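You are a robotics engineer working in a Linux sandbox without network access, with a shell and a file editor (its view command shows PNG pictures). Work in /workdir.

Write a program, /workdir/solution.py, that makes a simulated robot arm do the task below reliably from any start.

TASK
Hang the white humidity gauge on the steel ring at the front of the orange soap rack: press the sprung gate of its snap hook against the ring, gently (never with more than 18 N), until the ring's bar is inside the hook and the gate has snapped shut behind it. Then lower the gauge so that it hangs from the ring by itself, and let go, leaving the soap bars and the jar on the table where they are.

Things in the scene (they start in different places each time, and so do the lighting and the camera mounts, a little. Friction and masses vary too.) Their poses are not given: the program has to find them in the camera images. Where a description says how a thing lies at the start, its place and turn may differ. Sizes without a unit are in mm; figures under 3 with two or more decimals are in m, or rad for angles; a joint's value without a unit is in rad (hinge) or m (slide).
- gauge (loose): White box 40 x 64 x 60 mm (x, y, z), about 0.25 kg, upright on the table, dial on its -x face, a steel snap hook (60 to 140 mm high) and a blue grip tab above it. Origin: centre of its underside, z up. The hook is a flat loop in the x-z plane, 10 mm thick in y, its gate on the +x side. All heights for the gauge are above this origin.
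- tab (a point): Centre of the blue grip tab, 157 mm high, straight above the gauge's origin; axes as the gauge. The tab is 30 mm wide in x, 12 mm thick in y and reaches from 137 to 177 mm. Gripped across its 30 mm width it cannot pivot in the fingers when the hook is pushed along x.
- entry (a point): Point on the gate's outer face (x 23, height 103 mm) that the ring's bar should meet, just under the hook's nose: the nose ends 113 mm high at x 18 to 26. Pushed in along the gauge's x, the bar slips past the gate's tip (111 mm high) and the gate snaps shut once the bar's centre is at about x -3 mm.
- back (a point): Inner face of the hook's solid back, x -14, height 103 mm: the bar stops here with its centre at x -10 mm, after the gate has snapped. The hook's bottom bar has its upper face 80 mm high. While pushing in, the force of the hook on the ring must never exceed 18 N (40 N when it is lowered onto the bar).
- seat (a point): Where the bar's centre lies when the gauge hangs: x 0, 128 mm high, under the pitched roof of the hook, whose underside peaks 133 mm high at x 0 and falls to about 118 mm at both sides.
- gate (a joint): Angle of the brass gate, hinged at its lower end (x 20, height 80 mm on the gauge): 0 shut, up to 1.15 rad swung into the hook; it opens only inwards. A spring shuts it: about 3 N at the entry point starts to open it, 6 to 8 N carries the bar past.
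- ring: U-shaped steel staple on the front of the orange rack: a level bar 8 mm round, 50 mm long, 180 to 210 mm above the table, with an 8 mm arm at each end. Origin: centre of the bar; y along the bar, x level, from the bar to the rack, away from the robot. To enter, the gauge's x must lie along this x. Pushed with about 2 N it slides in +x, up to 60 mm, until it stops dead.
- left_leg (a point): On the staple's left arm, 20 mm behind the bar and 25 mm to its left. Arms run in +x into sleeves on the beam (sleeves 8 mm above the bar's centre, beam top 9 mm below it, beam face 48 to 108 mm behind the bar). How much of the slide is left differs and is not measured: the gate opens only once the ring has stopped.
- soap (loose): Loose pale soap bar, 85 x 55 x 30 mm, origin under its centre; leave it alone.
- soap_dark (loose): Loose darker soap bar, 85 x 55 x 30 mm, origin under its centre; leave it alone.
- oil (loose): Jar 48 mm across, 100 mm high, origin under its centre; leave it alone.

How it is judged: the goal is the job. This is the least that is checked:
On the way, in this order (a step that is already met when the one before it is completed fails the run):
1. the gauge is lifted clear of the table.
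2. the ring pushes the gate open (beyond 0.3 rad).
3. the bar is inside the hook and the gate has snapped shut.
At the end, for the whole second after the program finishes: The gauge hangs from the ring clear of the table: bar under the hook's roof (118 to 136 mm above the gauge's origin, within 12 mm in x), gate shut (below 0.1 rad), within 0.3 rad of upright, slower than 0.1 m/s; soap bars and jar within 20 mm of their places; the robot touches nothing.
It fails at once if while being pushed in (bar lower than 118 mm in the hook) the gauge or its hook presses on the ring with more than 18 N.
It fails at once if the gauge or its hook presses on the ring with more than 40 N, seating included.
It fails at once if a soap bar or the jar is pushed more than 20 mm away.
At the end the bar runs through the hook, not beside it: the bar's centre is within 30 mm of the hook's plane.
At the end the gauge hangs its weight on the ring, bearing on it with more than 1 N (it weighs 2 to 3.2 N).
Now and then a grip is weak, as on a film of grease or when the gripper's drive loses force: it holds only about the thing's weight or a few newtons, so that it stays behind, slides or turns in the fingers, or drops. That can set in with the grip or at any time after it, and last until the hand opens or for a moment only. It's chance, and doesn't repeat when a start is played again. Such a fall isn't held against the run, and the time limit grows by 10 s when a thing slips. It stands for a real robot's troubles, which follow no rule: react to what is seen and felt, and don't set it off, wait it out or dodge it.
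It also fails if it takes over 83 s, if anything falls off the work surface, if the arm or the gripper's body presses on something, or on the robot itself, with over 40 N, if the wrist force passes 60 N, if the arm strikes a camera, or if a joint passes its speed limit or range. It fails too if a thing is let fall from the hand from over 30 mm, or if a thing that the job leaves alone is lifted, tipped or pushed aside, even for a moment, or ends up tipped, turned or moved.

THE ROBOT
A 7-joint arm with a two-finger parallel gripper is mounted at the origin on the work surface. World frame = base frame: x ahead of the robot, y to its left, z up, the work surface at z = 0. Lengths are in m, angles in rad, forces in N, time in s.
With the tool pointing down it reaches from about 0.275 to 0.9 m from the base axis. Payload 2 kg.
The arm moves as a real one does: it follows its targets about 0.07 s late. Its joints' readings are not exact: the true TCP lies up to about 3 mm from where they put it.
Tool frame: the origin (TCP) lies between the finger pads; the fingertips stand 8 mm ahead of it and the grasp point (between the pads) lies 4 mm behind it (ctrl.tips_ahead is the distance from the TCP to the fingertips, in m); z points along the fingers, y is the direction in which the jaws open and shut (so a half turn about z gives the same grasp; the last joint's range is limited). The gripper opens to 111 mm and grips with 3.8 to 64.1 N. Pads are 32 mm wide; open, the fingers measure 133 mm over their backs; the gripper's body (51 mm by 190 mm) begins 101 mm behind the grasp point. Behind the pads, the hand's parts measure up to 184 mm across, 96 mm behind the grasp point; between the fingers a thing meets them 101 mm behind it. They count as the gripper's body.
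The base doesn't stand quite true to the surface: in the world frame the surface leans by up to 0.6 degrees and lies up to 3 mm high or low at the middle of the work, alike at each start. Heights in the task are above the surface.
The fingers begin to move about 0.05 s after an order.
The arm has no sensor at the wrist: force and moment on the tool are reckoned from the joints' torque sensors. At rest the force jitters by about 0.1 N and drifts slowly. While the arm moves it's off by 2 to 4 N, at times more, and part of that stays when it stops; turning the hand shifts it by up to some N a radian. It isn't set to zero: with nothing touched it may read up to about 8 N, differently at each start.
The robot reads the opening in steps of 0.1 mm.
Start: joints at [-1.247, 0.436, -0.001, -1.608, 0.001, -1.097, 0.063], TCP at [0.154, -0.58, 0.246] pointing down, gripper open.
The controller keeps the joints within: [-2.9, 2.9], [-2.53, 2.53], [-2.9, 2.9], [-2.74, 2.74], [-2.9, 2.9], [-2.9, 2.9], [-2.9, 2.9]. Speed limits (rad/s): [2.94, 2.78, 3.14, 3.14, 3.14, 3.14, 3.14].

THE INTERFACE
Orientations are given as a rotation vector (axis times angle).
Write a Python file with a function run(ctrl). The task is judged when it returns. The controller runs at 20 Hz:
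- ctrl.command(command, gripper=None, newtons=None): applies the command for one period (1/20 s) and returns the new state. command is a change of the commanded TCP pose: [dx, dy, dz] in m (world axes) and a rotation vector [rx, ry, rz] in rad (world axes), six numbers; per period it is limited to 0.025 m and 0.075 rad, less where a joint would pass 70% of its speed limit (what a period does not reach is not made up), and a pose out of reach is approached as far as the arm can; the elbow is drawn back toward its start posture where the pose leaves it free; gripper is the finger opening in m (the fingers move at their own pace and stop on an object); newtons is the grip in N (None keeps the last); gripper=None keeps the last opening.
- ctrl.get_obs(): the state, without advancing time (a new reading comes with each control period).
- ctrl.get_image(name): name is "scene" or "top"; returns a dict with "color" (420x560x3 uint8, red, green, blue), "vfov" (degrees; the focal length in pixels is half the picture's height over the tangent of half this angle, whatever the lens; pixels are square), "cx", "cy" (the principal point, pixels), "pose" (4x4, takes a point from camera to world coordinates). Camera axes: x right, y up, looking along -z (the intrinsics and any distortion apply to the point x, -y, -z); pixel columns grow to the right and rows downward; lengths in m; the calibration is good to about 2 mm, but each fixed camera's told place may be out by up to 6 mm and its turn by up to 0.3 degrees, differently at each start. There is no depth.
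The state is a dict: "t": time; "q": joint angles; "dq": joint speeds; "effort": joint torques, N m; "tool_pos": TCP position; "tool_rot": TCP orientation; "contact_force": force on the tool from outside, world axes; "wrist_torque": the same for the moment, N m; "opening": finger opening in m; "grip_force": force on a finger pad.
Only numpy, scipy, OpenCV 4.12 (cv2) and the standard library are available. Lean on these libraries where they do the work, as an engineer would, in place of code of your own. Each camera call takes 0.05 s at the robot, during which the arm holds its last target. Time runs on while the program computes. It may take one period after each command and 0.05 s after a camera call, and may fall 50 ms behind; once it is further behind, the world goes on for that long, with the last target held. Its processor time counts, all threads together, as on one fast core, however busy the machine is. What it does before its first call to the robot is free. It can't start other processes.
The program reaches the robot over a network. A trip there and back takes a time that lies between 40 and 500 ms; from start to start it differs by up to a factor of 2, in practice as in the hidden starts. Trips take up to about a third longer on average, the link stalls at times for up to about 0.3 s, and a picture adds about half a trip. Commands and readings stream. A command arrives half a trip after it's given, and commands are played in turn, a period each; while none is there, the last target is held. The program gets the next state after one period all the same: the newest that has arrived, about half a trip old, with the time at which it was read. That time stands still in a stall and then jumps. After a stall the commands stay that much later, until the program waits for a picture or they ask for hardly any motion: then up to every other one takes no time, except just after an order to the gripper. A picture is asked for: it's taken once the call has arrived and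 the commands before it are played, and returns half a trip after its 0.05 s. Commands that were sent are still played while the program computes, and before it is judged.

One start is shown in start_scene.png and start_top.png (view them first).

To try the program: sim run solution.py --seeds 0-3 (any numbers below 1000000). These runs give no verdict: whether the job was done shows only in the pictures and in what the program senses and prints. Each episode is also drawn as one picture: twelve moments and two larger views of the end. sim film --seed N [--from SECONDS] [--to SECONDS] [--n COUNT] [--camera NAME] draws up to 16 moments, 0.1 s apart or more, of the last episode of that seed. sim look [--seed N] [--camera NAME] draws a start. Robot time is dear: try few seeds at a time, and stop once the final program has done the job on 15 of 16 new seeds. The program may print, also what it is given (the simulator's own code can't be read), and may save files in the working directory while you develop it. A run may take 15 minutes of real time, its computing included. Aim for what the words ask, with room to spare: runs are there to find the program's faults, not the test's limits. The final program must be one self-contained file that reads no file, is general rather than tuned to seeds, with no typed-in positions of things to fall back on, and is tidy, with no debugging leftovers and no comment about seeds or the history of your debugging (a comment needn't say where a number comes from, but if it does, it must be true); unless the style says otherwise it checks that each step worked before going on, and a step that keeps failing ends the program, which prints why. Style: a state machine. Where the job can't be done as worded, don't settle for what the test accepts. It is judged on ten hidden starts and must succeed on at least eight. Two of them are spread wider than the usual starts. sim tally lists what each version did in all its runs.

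View /workdir/start_scene.png

View /workdir/start_top.png

```bash
cd /workdir; ls -la; sim --help; sim run --help; sim look --help; sim film --help; nproc; python3 -V
```

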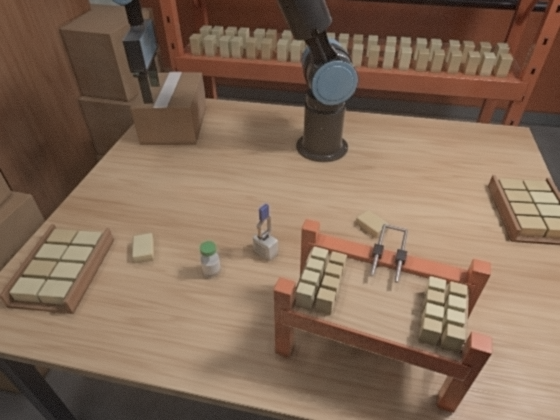

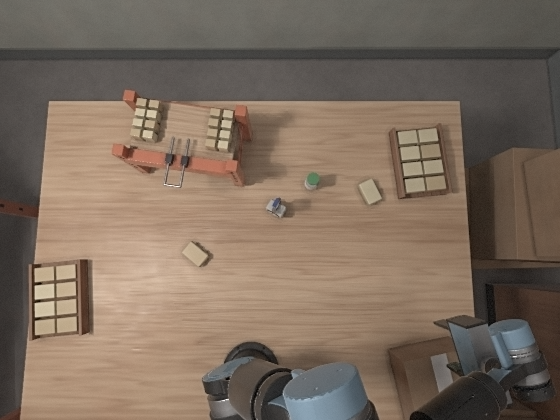

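```text
total 600
drwxr-xr-x  3 agent agent   4096 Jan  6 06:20 .
drwxr-xr-x 23 root  root    4096 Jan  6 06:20 ..
drwxr-xr-x  2 agent agent   4096 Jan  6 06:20 pics
-rw-r--r--  1 agent agent 305018 Jan  1  1970 start_scene.png
-rw-r--r--  1 agent agent 292806 Jan  1  1970 start_top.png
usage: sim [-h] {run,look,film,tally} ...

positional arguments:
  {run,look,film,tally}

options:
  -h, --help            show this help message and exit
usage: sim run [-h] [--seeds SEEDS] [--film] program

positional arguments:
  program

options:
  -h, --help     show this help message and exit
  --seeds SEEDS
  --film
usage: sim look [-h] [--seed SEED] [--camera CAMERA]

options:
  -h, --help       show this help message and exit
  --seed SEED
  --camera CAMERA
usage: sim film [-h] [--seed SEED] [--from START] [--to STOP] [--n N]
                [--camera CAMERA]

options:
  -h, --help       show this help message and exit
  --seed SEED
  --from START
  --to STOP
  --n N
  --camera CAMERA
4
Python 3.13.15
```

```bash
cd /workdir; mkdir -p data; cat > cap.py <<'E'
import numpy as np, pickle, time, os
def run(ctrl):
    o=ctrl.get_obs(); print(o, ctrl.tips_ahead, [a for a in dir(ctrl) if a[0]!='_'])
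    d={}
    for n in ("scene","top"):
        d[n]=ctrl.get_image(n); print(n,{k:v for k,v in d[n].items() if k!='color'}, ctrl.get_obs()['t'])
    d['scene2']=ctrl.get_image('scene'); d['top2']=ctrl.get_image('top')
    k=len(os.listdir('/workdir/data'))
    pickle.dump(d,open(f'/workdir/data/c{k:02d}.pkl','wb'))
E
sim run cap.py --seeds 0-1; ls data pics; sim look --seed 2; sim tally; python3 -c "import matplotlib, PIL"
```

```text
seed 0: ran (2.45 s)
  peaks (forces smoothed over 0.04 s; joint_speed as a share of its limit): {'wrist_N': 0.04, 'joint_speed': 0.0}
  printed:
    {'t': 0.0, 'q': array([-1.24660175e+00,  4.36967066e-01, -1.12781292e-03, -1.60822736e+00,
            7.23021454e-04, -1.09713497e+00,  6.30049253e-02]), 'dq': array([-0.00100091, -0.00034957, -0.00087374,  0.00041761,  0.00044559,
            0.00067182,  0.0001019 ]), 'effort': array([ -1.90142297, -41.95890358,  -3.76017945,  18.25317384,
            -1.55133012,   0.7532306 ,   0.1486656 ]), 'tool_pos': array([ 0.15422324, -0.57978286,  0.24605324]), 'tool_rot': array([-2.49008068e+00,  1.91458968e+00,  8.13983130e-04]), 'contact_force': array([ 2.18695564,  2.96394476, -4.88554604]), 'wrist_torque': array([ 0.5128598 , -0.14267939,  0.14163061]), 'grip_force': 0.0, 'opening': 0.11114199999999999} 0.008 ['MotionError', 'command', 'get_image', 'get_obs', 'tips_ahead']
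    scene {'vfov': 53.30604134405641, 'cx': 273.42124220753567, 'cy': 206.38898700439353, 'pose': array([[-0.24237902, -0.67550273,  0.69638242,  1.34146555],
           [ 0.97011157, -0.17737418,  0.16559572,  0.10488877],
           [ 0.0116599 ,  0.71570557,  0.6983048 ,  0.93015857],
           [ 0.        ,  0.        ,  0.        ,  1.        ]])} 0.2167
    top {'vfov': 61.779740247846796, 'cx': 277.3622689279388, 'cy': 211.6355485126426, 'pose': array([[-0.0073263 ,  0.99082205, -0.13497402,  0.40681837],
           [-0.99997042, -0.00757546, -0.00133245, -0.10201235],
           [-0.00234271,  0.13496027,  0.99084824,  1.27008377],
           [ 0.        ,  0.        ,  0.        ,  1.        ]])} 0.525
seed 1: ran (2.22 s)
  peaks (forces smoothed over 0.04 s; joint_speed as a share of its limit): {'wrist_N': 0.04, 'joint_speed': 0.0}
  printed:
    {'t': 0.0, 'q': array([-1.24659837e+00,  4.36970162e-01, -1.13252400e-03, -1.60823072e+00,
            7.23975730e-04, -1.09712603e+00,  6.29982482e-02]), 'dq': array([-8.60026966e-04,  8.21861021e-06,  9.64339564e-04,  1.25106251e-03,
            5.66522462e-04, -5.94687879e-05,  3.77909772e-04]), 'effort': array([ 4.61567527e-01, -4.01986953e+01, -2.01812188e+00,  1.45963014e+01,
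           -5.54811537e-01, -4.62501465e-01,  2.61920753e-02]), 'tool_pos': array([ 0.15422311, -0.5797836 ,  0.24605034]), 'tool_rot': array([-2.49008765e+00,  1.91458445e+00,  8.11758545e-04]), 'contact_force': array([ 0.09896967, -3.70927886, -1.28364625]), 'wrist_torque': array([ 0.0154178 , -0.01453691,  0.02459014]), 'grip_force': 0.0, 'opening': 0.11114199999999999} 0.008 ['MotionError', 'command', 'get_image', 'get_obs', 'tips_ahead']
    scene {'vfov': 53.30604134405641, 'cx': 273.42124220753567, 'cy': 206.38898700439353, 'pose': array([[-0.20720099, -0.66995166,  0.71290429,  1.34418538],
           [ 0.97822571, -0.15076618,  0.14263244,  0.08363782],
           [ 0.01192502,  0.72693489,  0.68660284,  0.89168832],
           [ 0.        ,  0.        ,  0.        ,  1.        ]])} 0.175
    top {'vfov': 61.779740247846796, 'cx': 277.3622689279388, 'cy': 211.6355485126426, 'pose': array([[-0.01999502,  0.98939285, -0.14388186,  0.38935275],
           [-0.99976895, -0.02092194, -0.00493194, -0.09152921],
           [-0.00788991,  0.14375   ,  0.98958258,  1.29122127],
           [ 0.        ,  0.        ,  0.        ,  1.        ]])} 0.3917
2 run
data:
c00.pkl
c01.pkl

pics:
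picture: /workdir/pics/look_1.png
version 1, cap.py: 2 runs, on seeds 0-1; peak wrist force 0 N, highest fall 0 mm, largest shift of a thing to be left alone 0 mm
The program as it stands hasn't run.
Traceback (most recent call last):
  File "<string>", line 1, in <module>
    import matplotlib, PIL
ModuleNotFoundError: No module named 'matplotlib'
```

```bash
cd /workdir; sim run cap.py --seeds 2-11 | grep -E "^seed|scene \{|top \{" | cut -c1-150; cat > view.py <<'E'
import pickle,cv2,numpy as np,sys,glob
fs=sorted(glob.glob('data/c*.pkl'))
D=[pickle.load(open(f,'rb')) for f in fs]
for n in('scene','top'):
    ims=[d[n]['color'][:,:,::-1] for d in D]
    cv2.imwrite(f'pics/all_{n}.png',np.vstack([np.hstack(ims[i:i+3]) for i in range(0,12,3)]))
d=D[0]
print(np.std(d['scene']['color'].astype(float)-d['scene2']['color']),np.std(d['top']['color'].astype(float)-d['top2']['color']))
E
python3 view.py
```

View /workdir/pics/all_scene.png

View /workdir/pics/all_top.png

```text
seed 2: ran (2.28 s)
    scene {'vfov': 53.30604134405641, 'cx': 273.42124220753567, 'cy': 206.38898700439353, 'pose': array([[-0.24285453, -0.67291726,  0.69871599,  1.36
    top {'vfov': 61.779740247846796, 'cx': 277.3622689279388, 'cy': 211.6355485126426, 'pose': array([[ 0.01453213,  0.99013495, -0.1393614 ,  0.40079
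seed 3: ran (2.18 s)
    scene {'vfov': 53.30604134405641, 'cx': 273.42124220753567, 'cy': 206.38898700439353, 'pose': array([[-0.23503019, -0.67499734,  0.69938502,  1.35
    top {'vfov': 61.779740247846796, 'cx': 277.3622689279388, 'cy': 211.6355485126426, 'pose': array([[ 0.02327434,  0.99375015, -0.10917395,  0.41382
seed 4: ran (2.21 s)
    scene {'vfov': 53.30604134405641, 'cx': 273.42124220753567, 'cy': 206.38898700439353, 'pose': array([[-0.2246246 , -0.66043772,  0.7164955 ,  1.35
    top {'vfov': 61.779740247846796, 'cx': 277.3622689279388, 'cy': 211.6355485126426, 'pose': array([[ 0.01188739,  0.98920233, -0.14607338,  0.39041
seed 5: ran (2.14 s)
    scene {'vfov': 53.30604134405641, 'cx': 273.42124220753567, 'cy': 206.38898700439353, 'pose': array([[-0.25275712, -0.66695419,  0.70091793,  1.34
    top {'vfov': 61.779740247846796, 'cx': 277.3622689279388, 'cy': 211.6355485126426, 'pose': array([[-0.01609691,  0.99131837, -0.13049434,  0.39928
seed 6: ran (2.13 s)
    scene {'vfov': 53.30604134405641, 'cx': 273.42124220753567, 'cy': 206.38898700439353, 'pose': array([[-0.22327435, -0.67870079,  0.69965263,  1.34
    top {'vfov': 61.779740247846796, 'cx': 277.3622689279388, 'cy': 211.6355485126426, 'pose': array([[ 1.26784061e-02,  9.92824776e-01, -1.18904256e-
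seed 7: ran (2.03 s)
    scene {'vfov': 53.30604134405641, 'cx': 273.42124220753567, 'cy': 206.38898700439353, 'pose': array([[-0.22005894, -0.67317166,  0.70598441,  1.33
    top {'vfov': 61.779740247846796, 'cx': 277.3622689279388, 'cy': 211.6355485126426, 'pose': array([[ 0.0296106 ,  0.98863529, -0.14738883,  0.38611
seed 8: ran (2.18 s)
    scene {'vfov': 53.30604134405641, 'cx': 273.42124220753567, 'cy': 206.38898700439353, 'pose': array([[-0.23103908, -0.64216241,  0.73092297,  1.37
    top {'vfov': 61.779740247846796, 'cx': 277.3622689279388, 'cy': 211.6355485126426, 'pose': array([[ 0.02291766,  0.99270818, -0.11834376,  0.42129
seed 9: ran (2.1 s)
    scene {'vfov': 53.30604134405641, 'cx': 273.42124220753567, 'cy': 206.38898700439353, 'pose': array([[-0.24327751, -0.66118862,  0.70967997,  1.34
    top {'vfov': 61.779740247846796, 'cx': 277.3622689279388, 'cy': 211.6355485126426, 'pose': array([[-2.69610548e-02,  9.89225527e-01, -1.43895653e-
seed 10: ran (2.49 s)
    scene {'vfov': 53.30604134405641, 'cx': 273.42124220753567, 'cy': 206.38898700439353, 'pose': array([[-0.24193175, -0.68465566,  0.68754321,  1.34
    top {'vfov': 61.779740247846796, 'cx': 277.3622689279388, 'cy': 211.6355485126426, 'pose': array([[ 0.02428245,  0.9951285 , -0.09554905,  0.42617
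seed 11: ran (2.41 s)
    scene {'vfov': 53.30604134405641, 'cx': 273.42124220753567, 'cy': 206.38898700439353, 'pose': array([[-0.25781425, -0.66461868,  0.70129439,  1.33
    top {'vfov': 61.779740247846796, 'cx': 277.3622689279388, 'cy': 211.6355485126426, 'pose': array([[-0.00600884,  0.99073335, -0.13568831,  0.39633
2.5468701609476945 2.09490324656193
```

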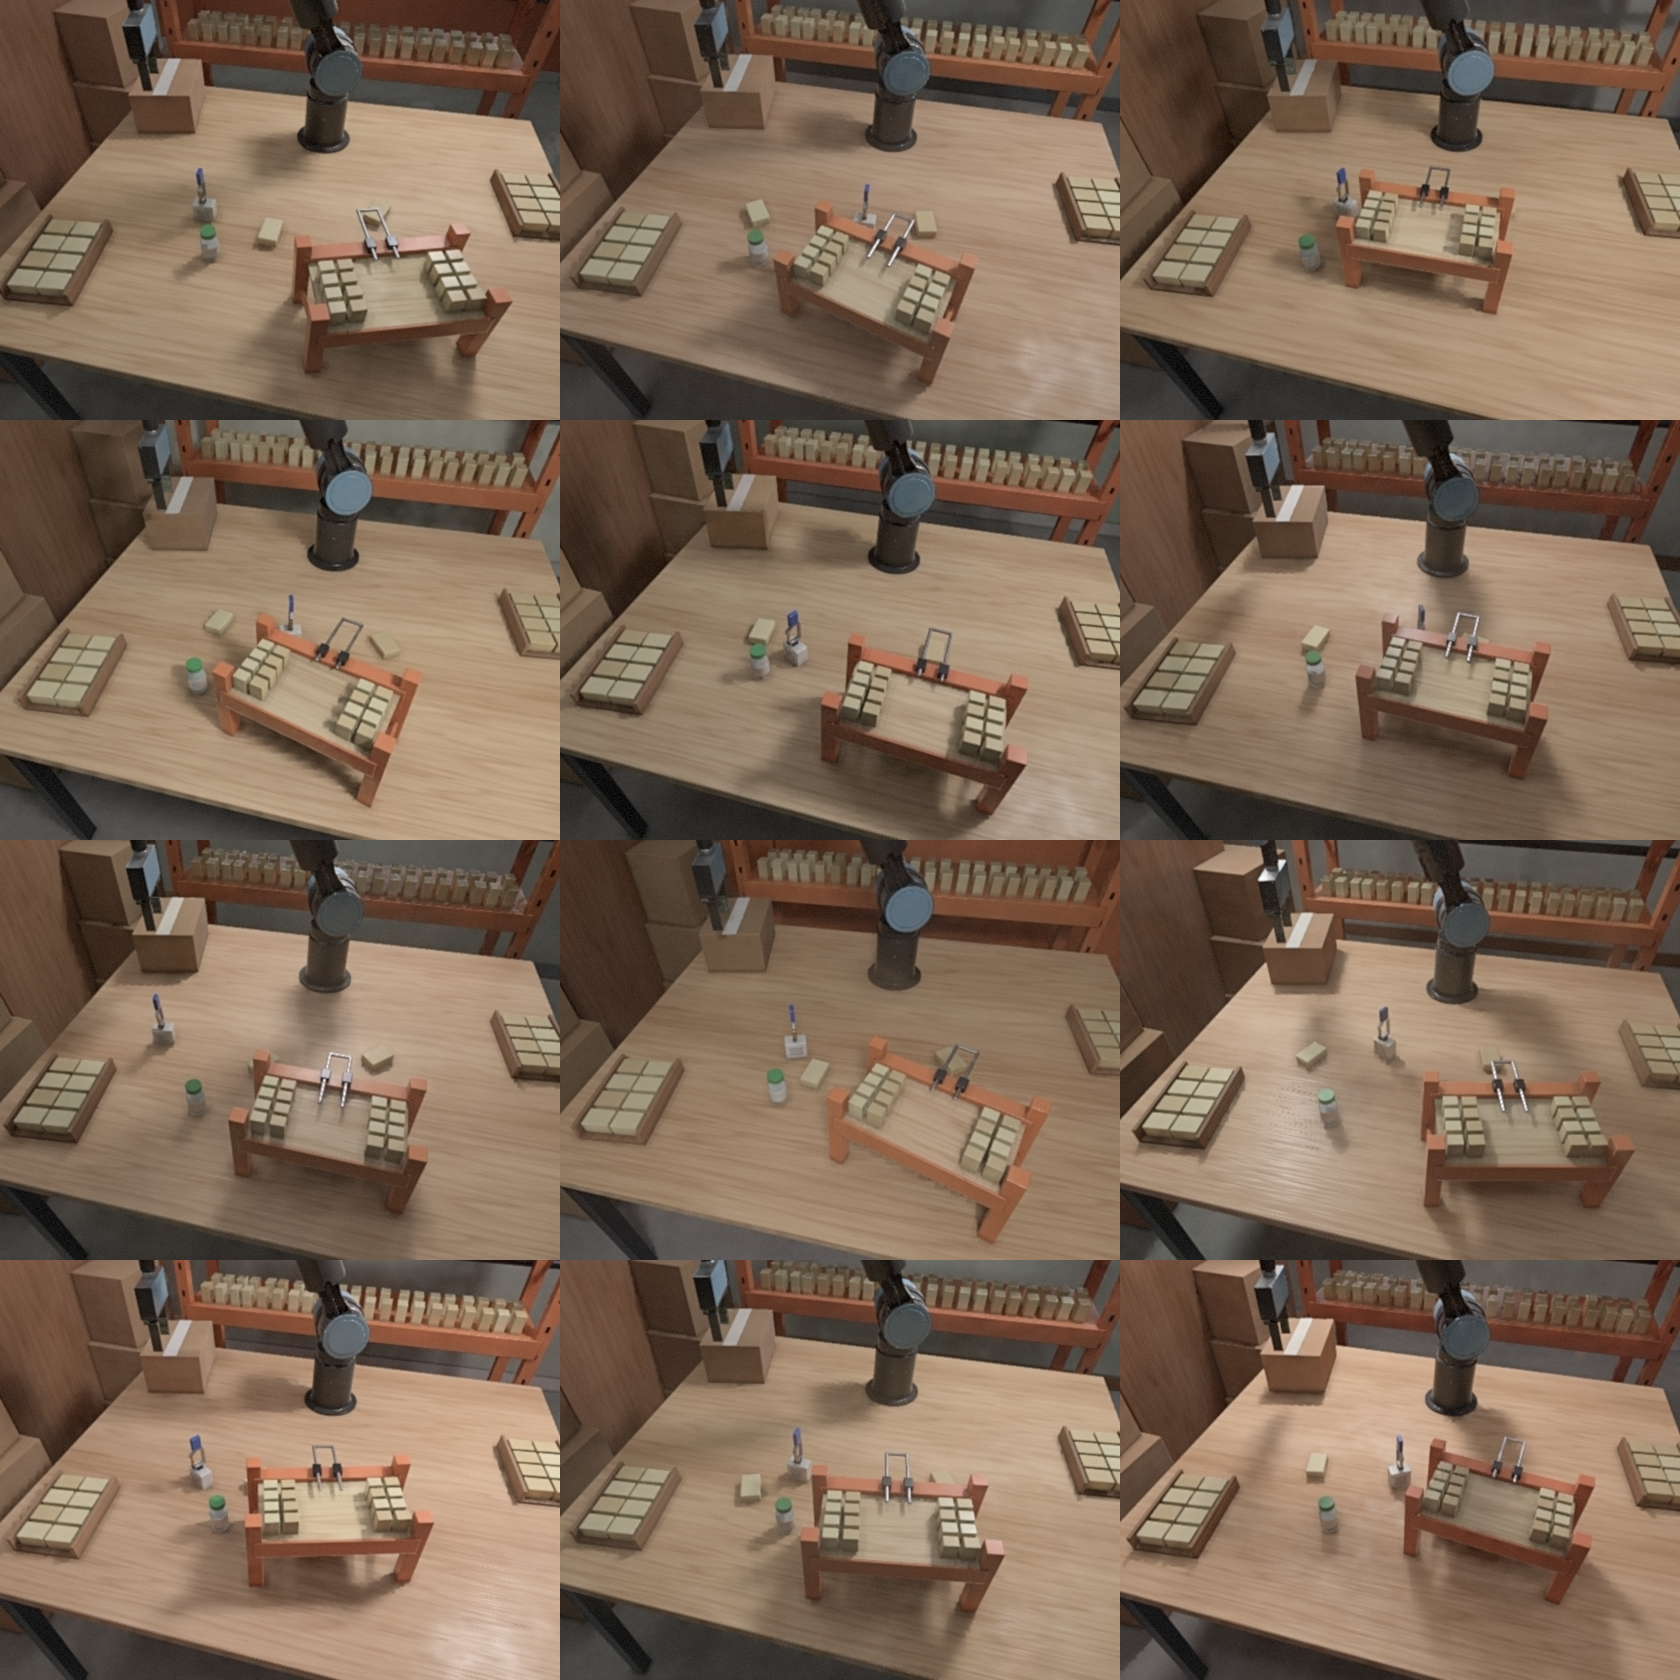

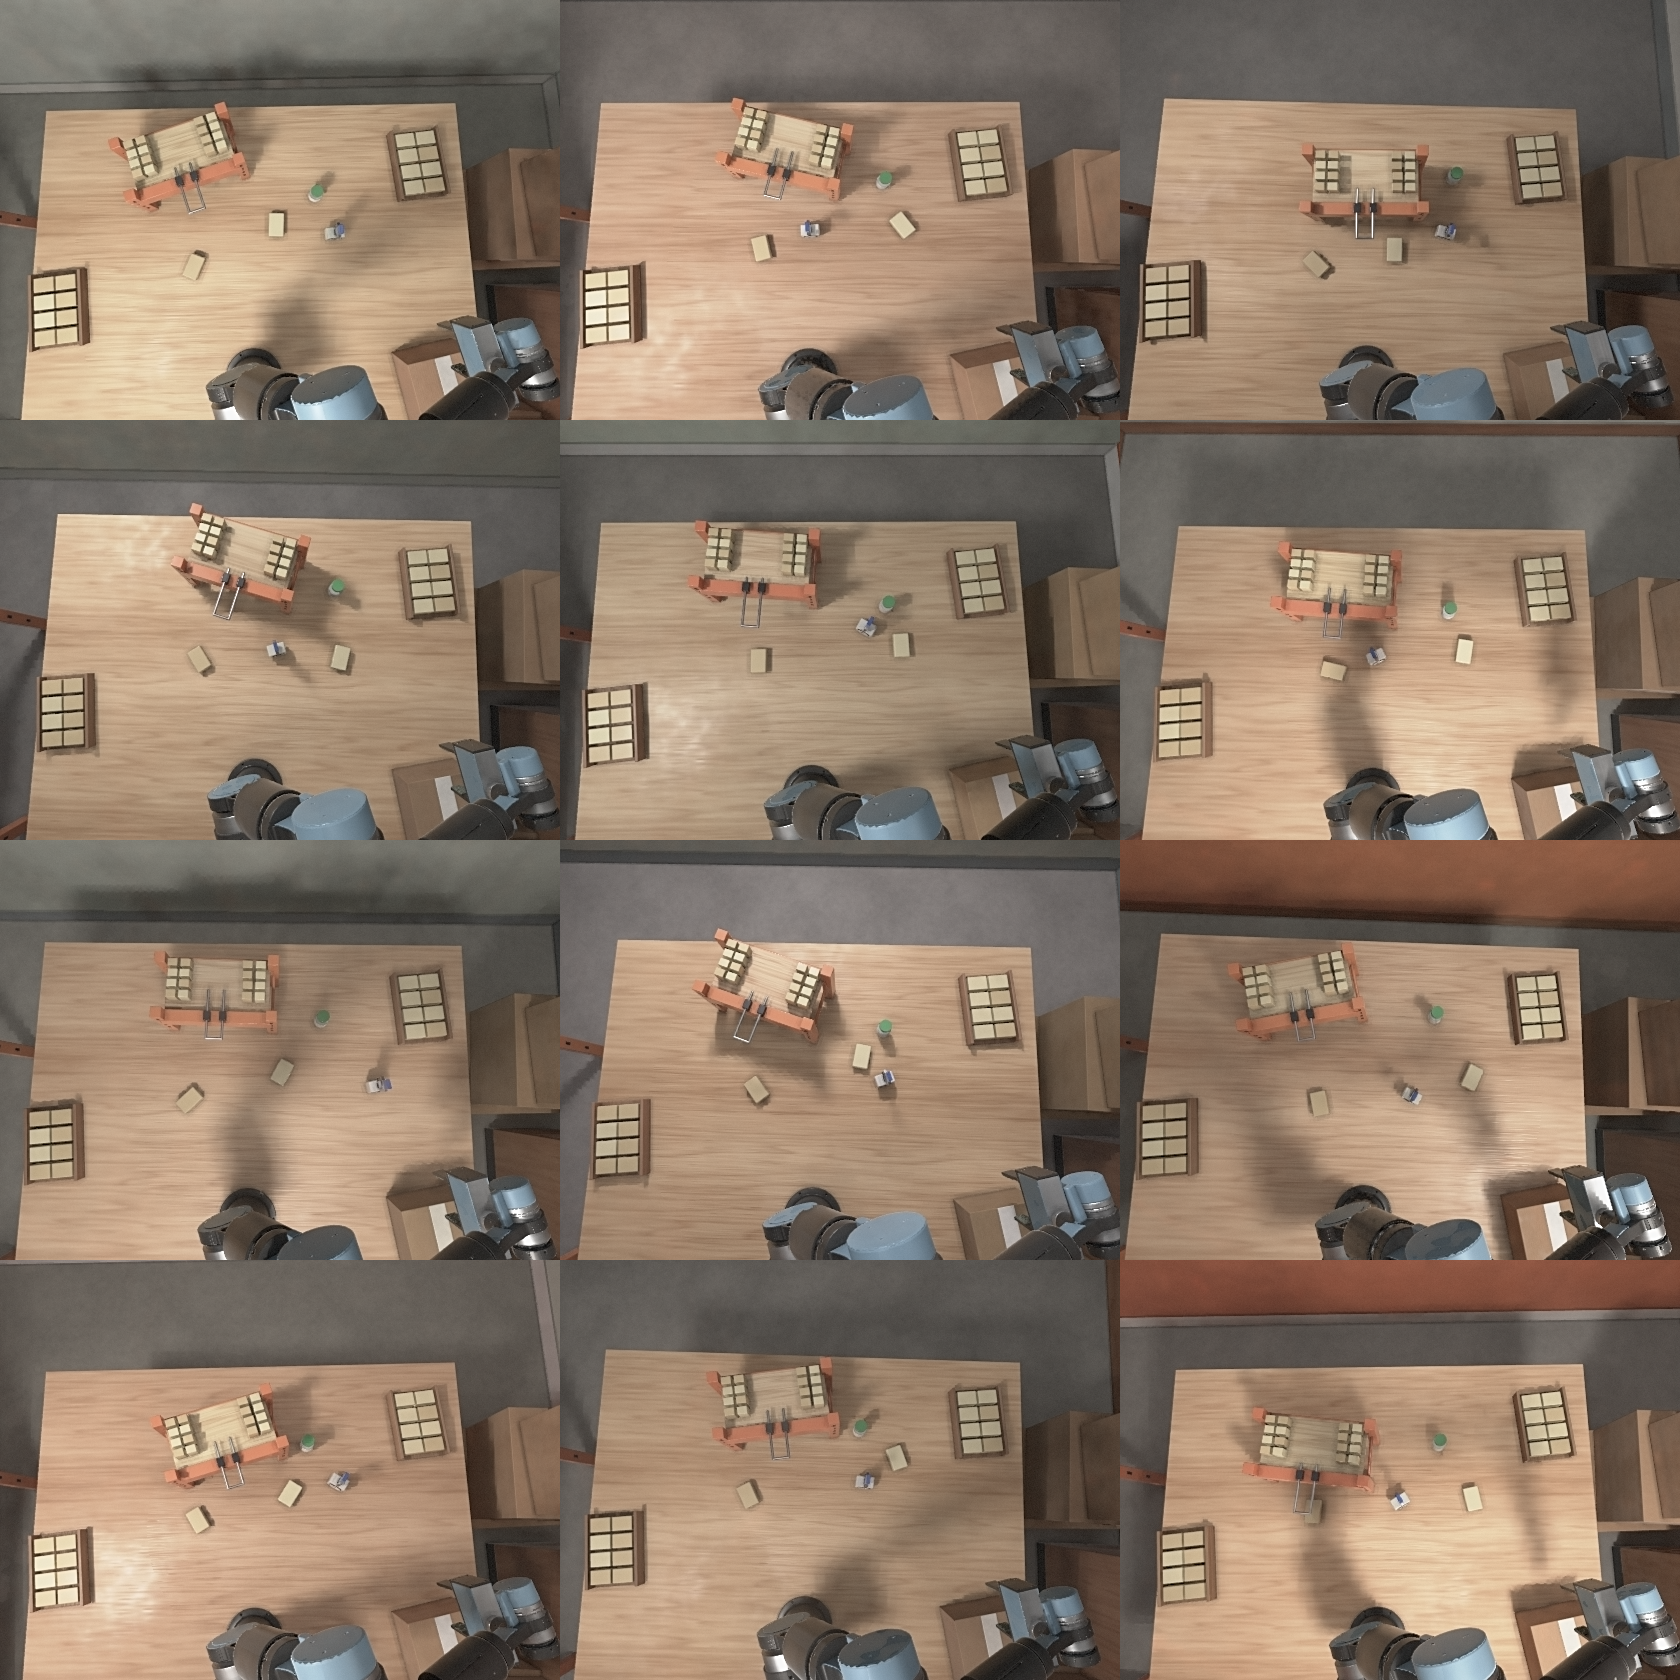

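```bash
cd /workdir; cat > util.py <<'E'
import pickle,cv2,numpy as np,sys,glob
def load():
    return [pickle.load(open(f,'rb')) for f in sorted(glob.glob('data/c*.pkl'))]
def crop(im,c,w,h,s,interp=cv2.INTER_CUBIC):
    M=np.array([[s,0,(w/2-c[0])*s],[0,s,(h/2-c[1])*s]],float)
    return cv2.warpAffine(np.ascontiguousarray(im[:,:,::-1]),M,(w*s,h*s),flags=interp)
def grid(ims,n):
    ims=list(ims)
    while len(ims)%n: ims.append(ims[0]*0)
    return np.vstack([np.hstack(ims[i:i+n]) for i in range(0,len(ims),n)])
E
cat > v2.py <<'E'
from util import *
D=load()
gs=[(202,195),(305,203),(224,190),(291,195),(235,217),(301,205),(160,180),(234,193),(265,193),(199,202),(238,196),(279,202)]
gt=[(335,231),(250,229),(325,232),(276,229),(307,207),(256,235),(378,245),(324,238),(291,255),(339,221),(305,221),(279,240)]
rs=[(378,232),(332,238),(315,187),(340,222),(375,233),(345,216),(338,237),(398,230),(390,243),(326,207),(338,215),(389,198)]
rt=[(190,188),(220,175),(246,213),(229,174),(194,182),(214,192),(215,173),(190,179),(183,175),(230,203),(219,174),(186,227)]
cv2.imwrite('pics/g.png',grid([np.vstack([crop(d['scene']['color'],a,40,70,7),crop(d['top']['color'],b,40,36,7)]) for d,a,b in zip(D,gs,gt)],6))
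cv2.imwrite('pics/r.png',grid([np.vstack([crop(d['scene']['color'],a,56,66,5),crop(d['top']['color'],b,56,66,5)]) for d,a,b in zip(D,rs,rt)],6))
E
python3 v2.py
```

View /workdir/pics/g.png

View /workdir/pics/r.png

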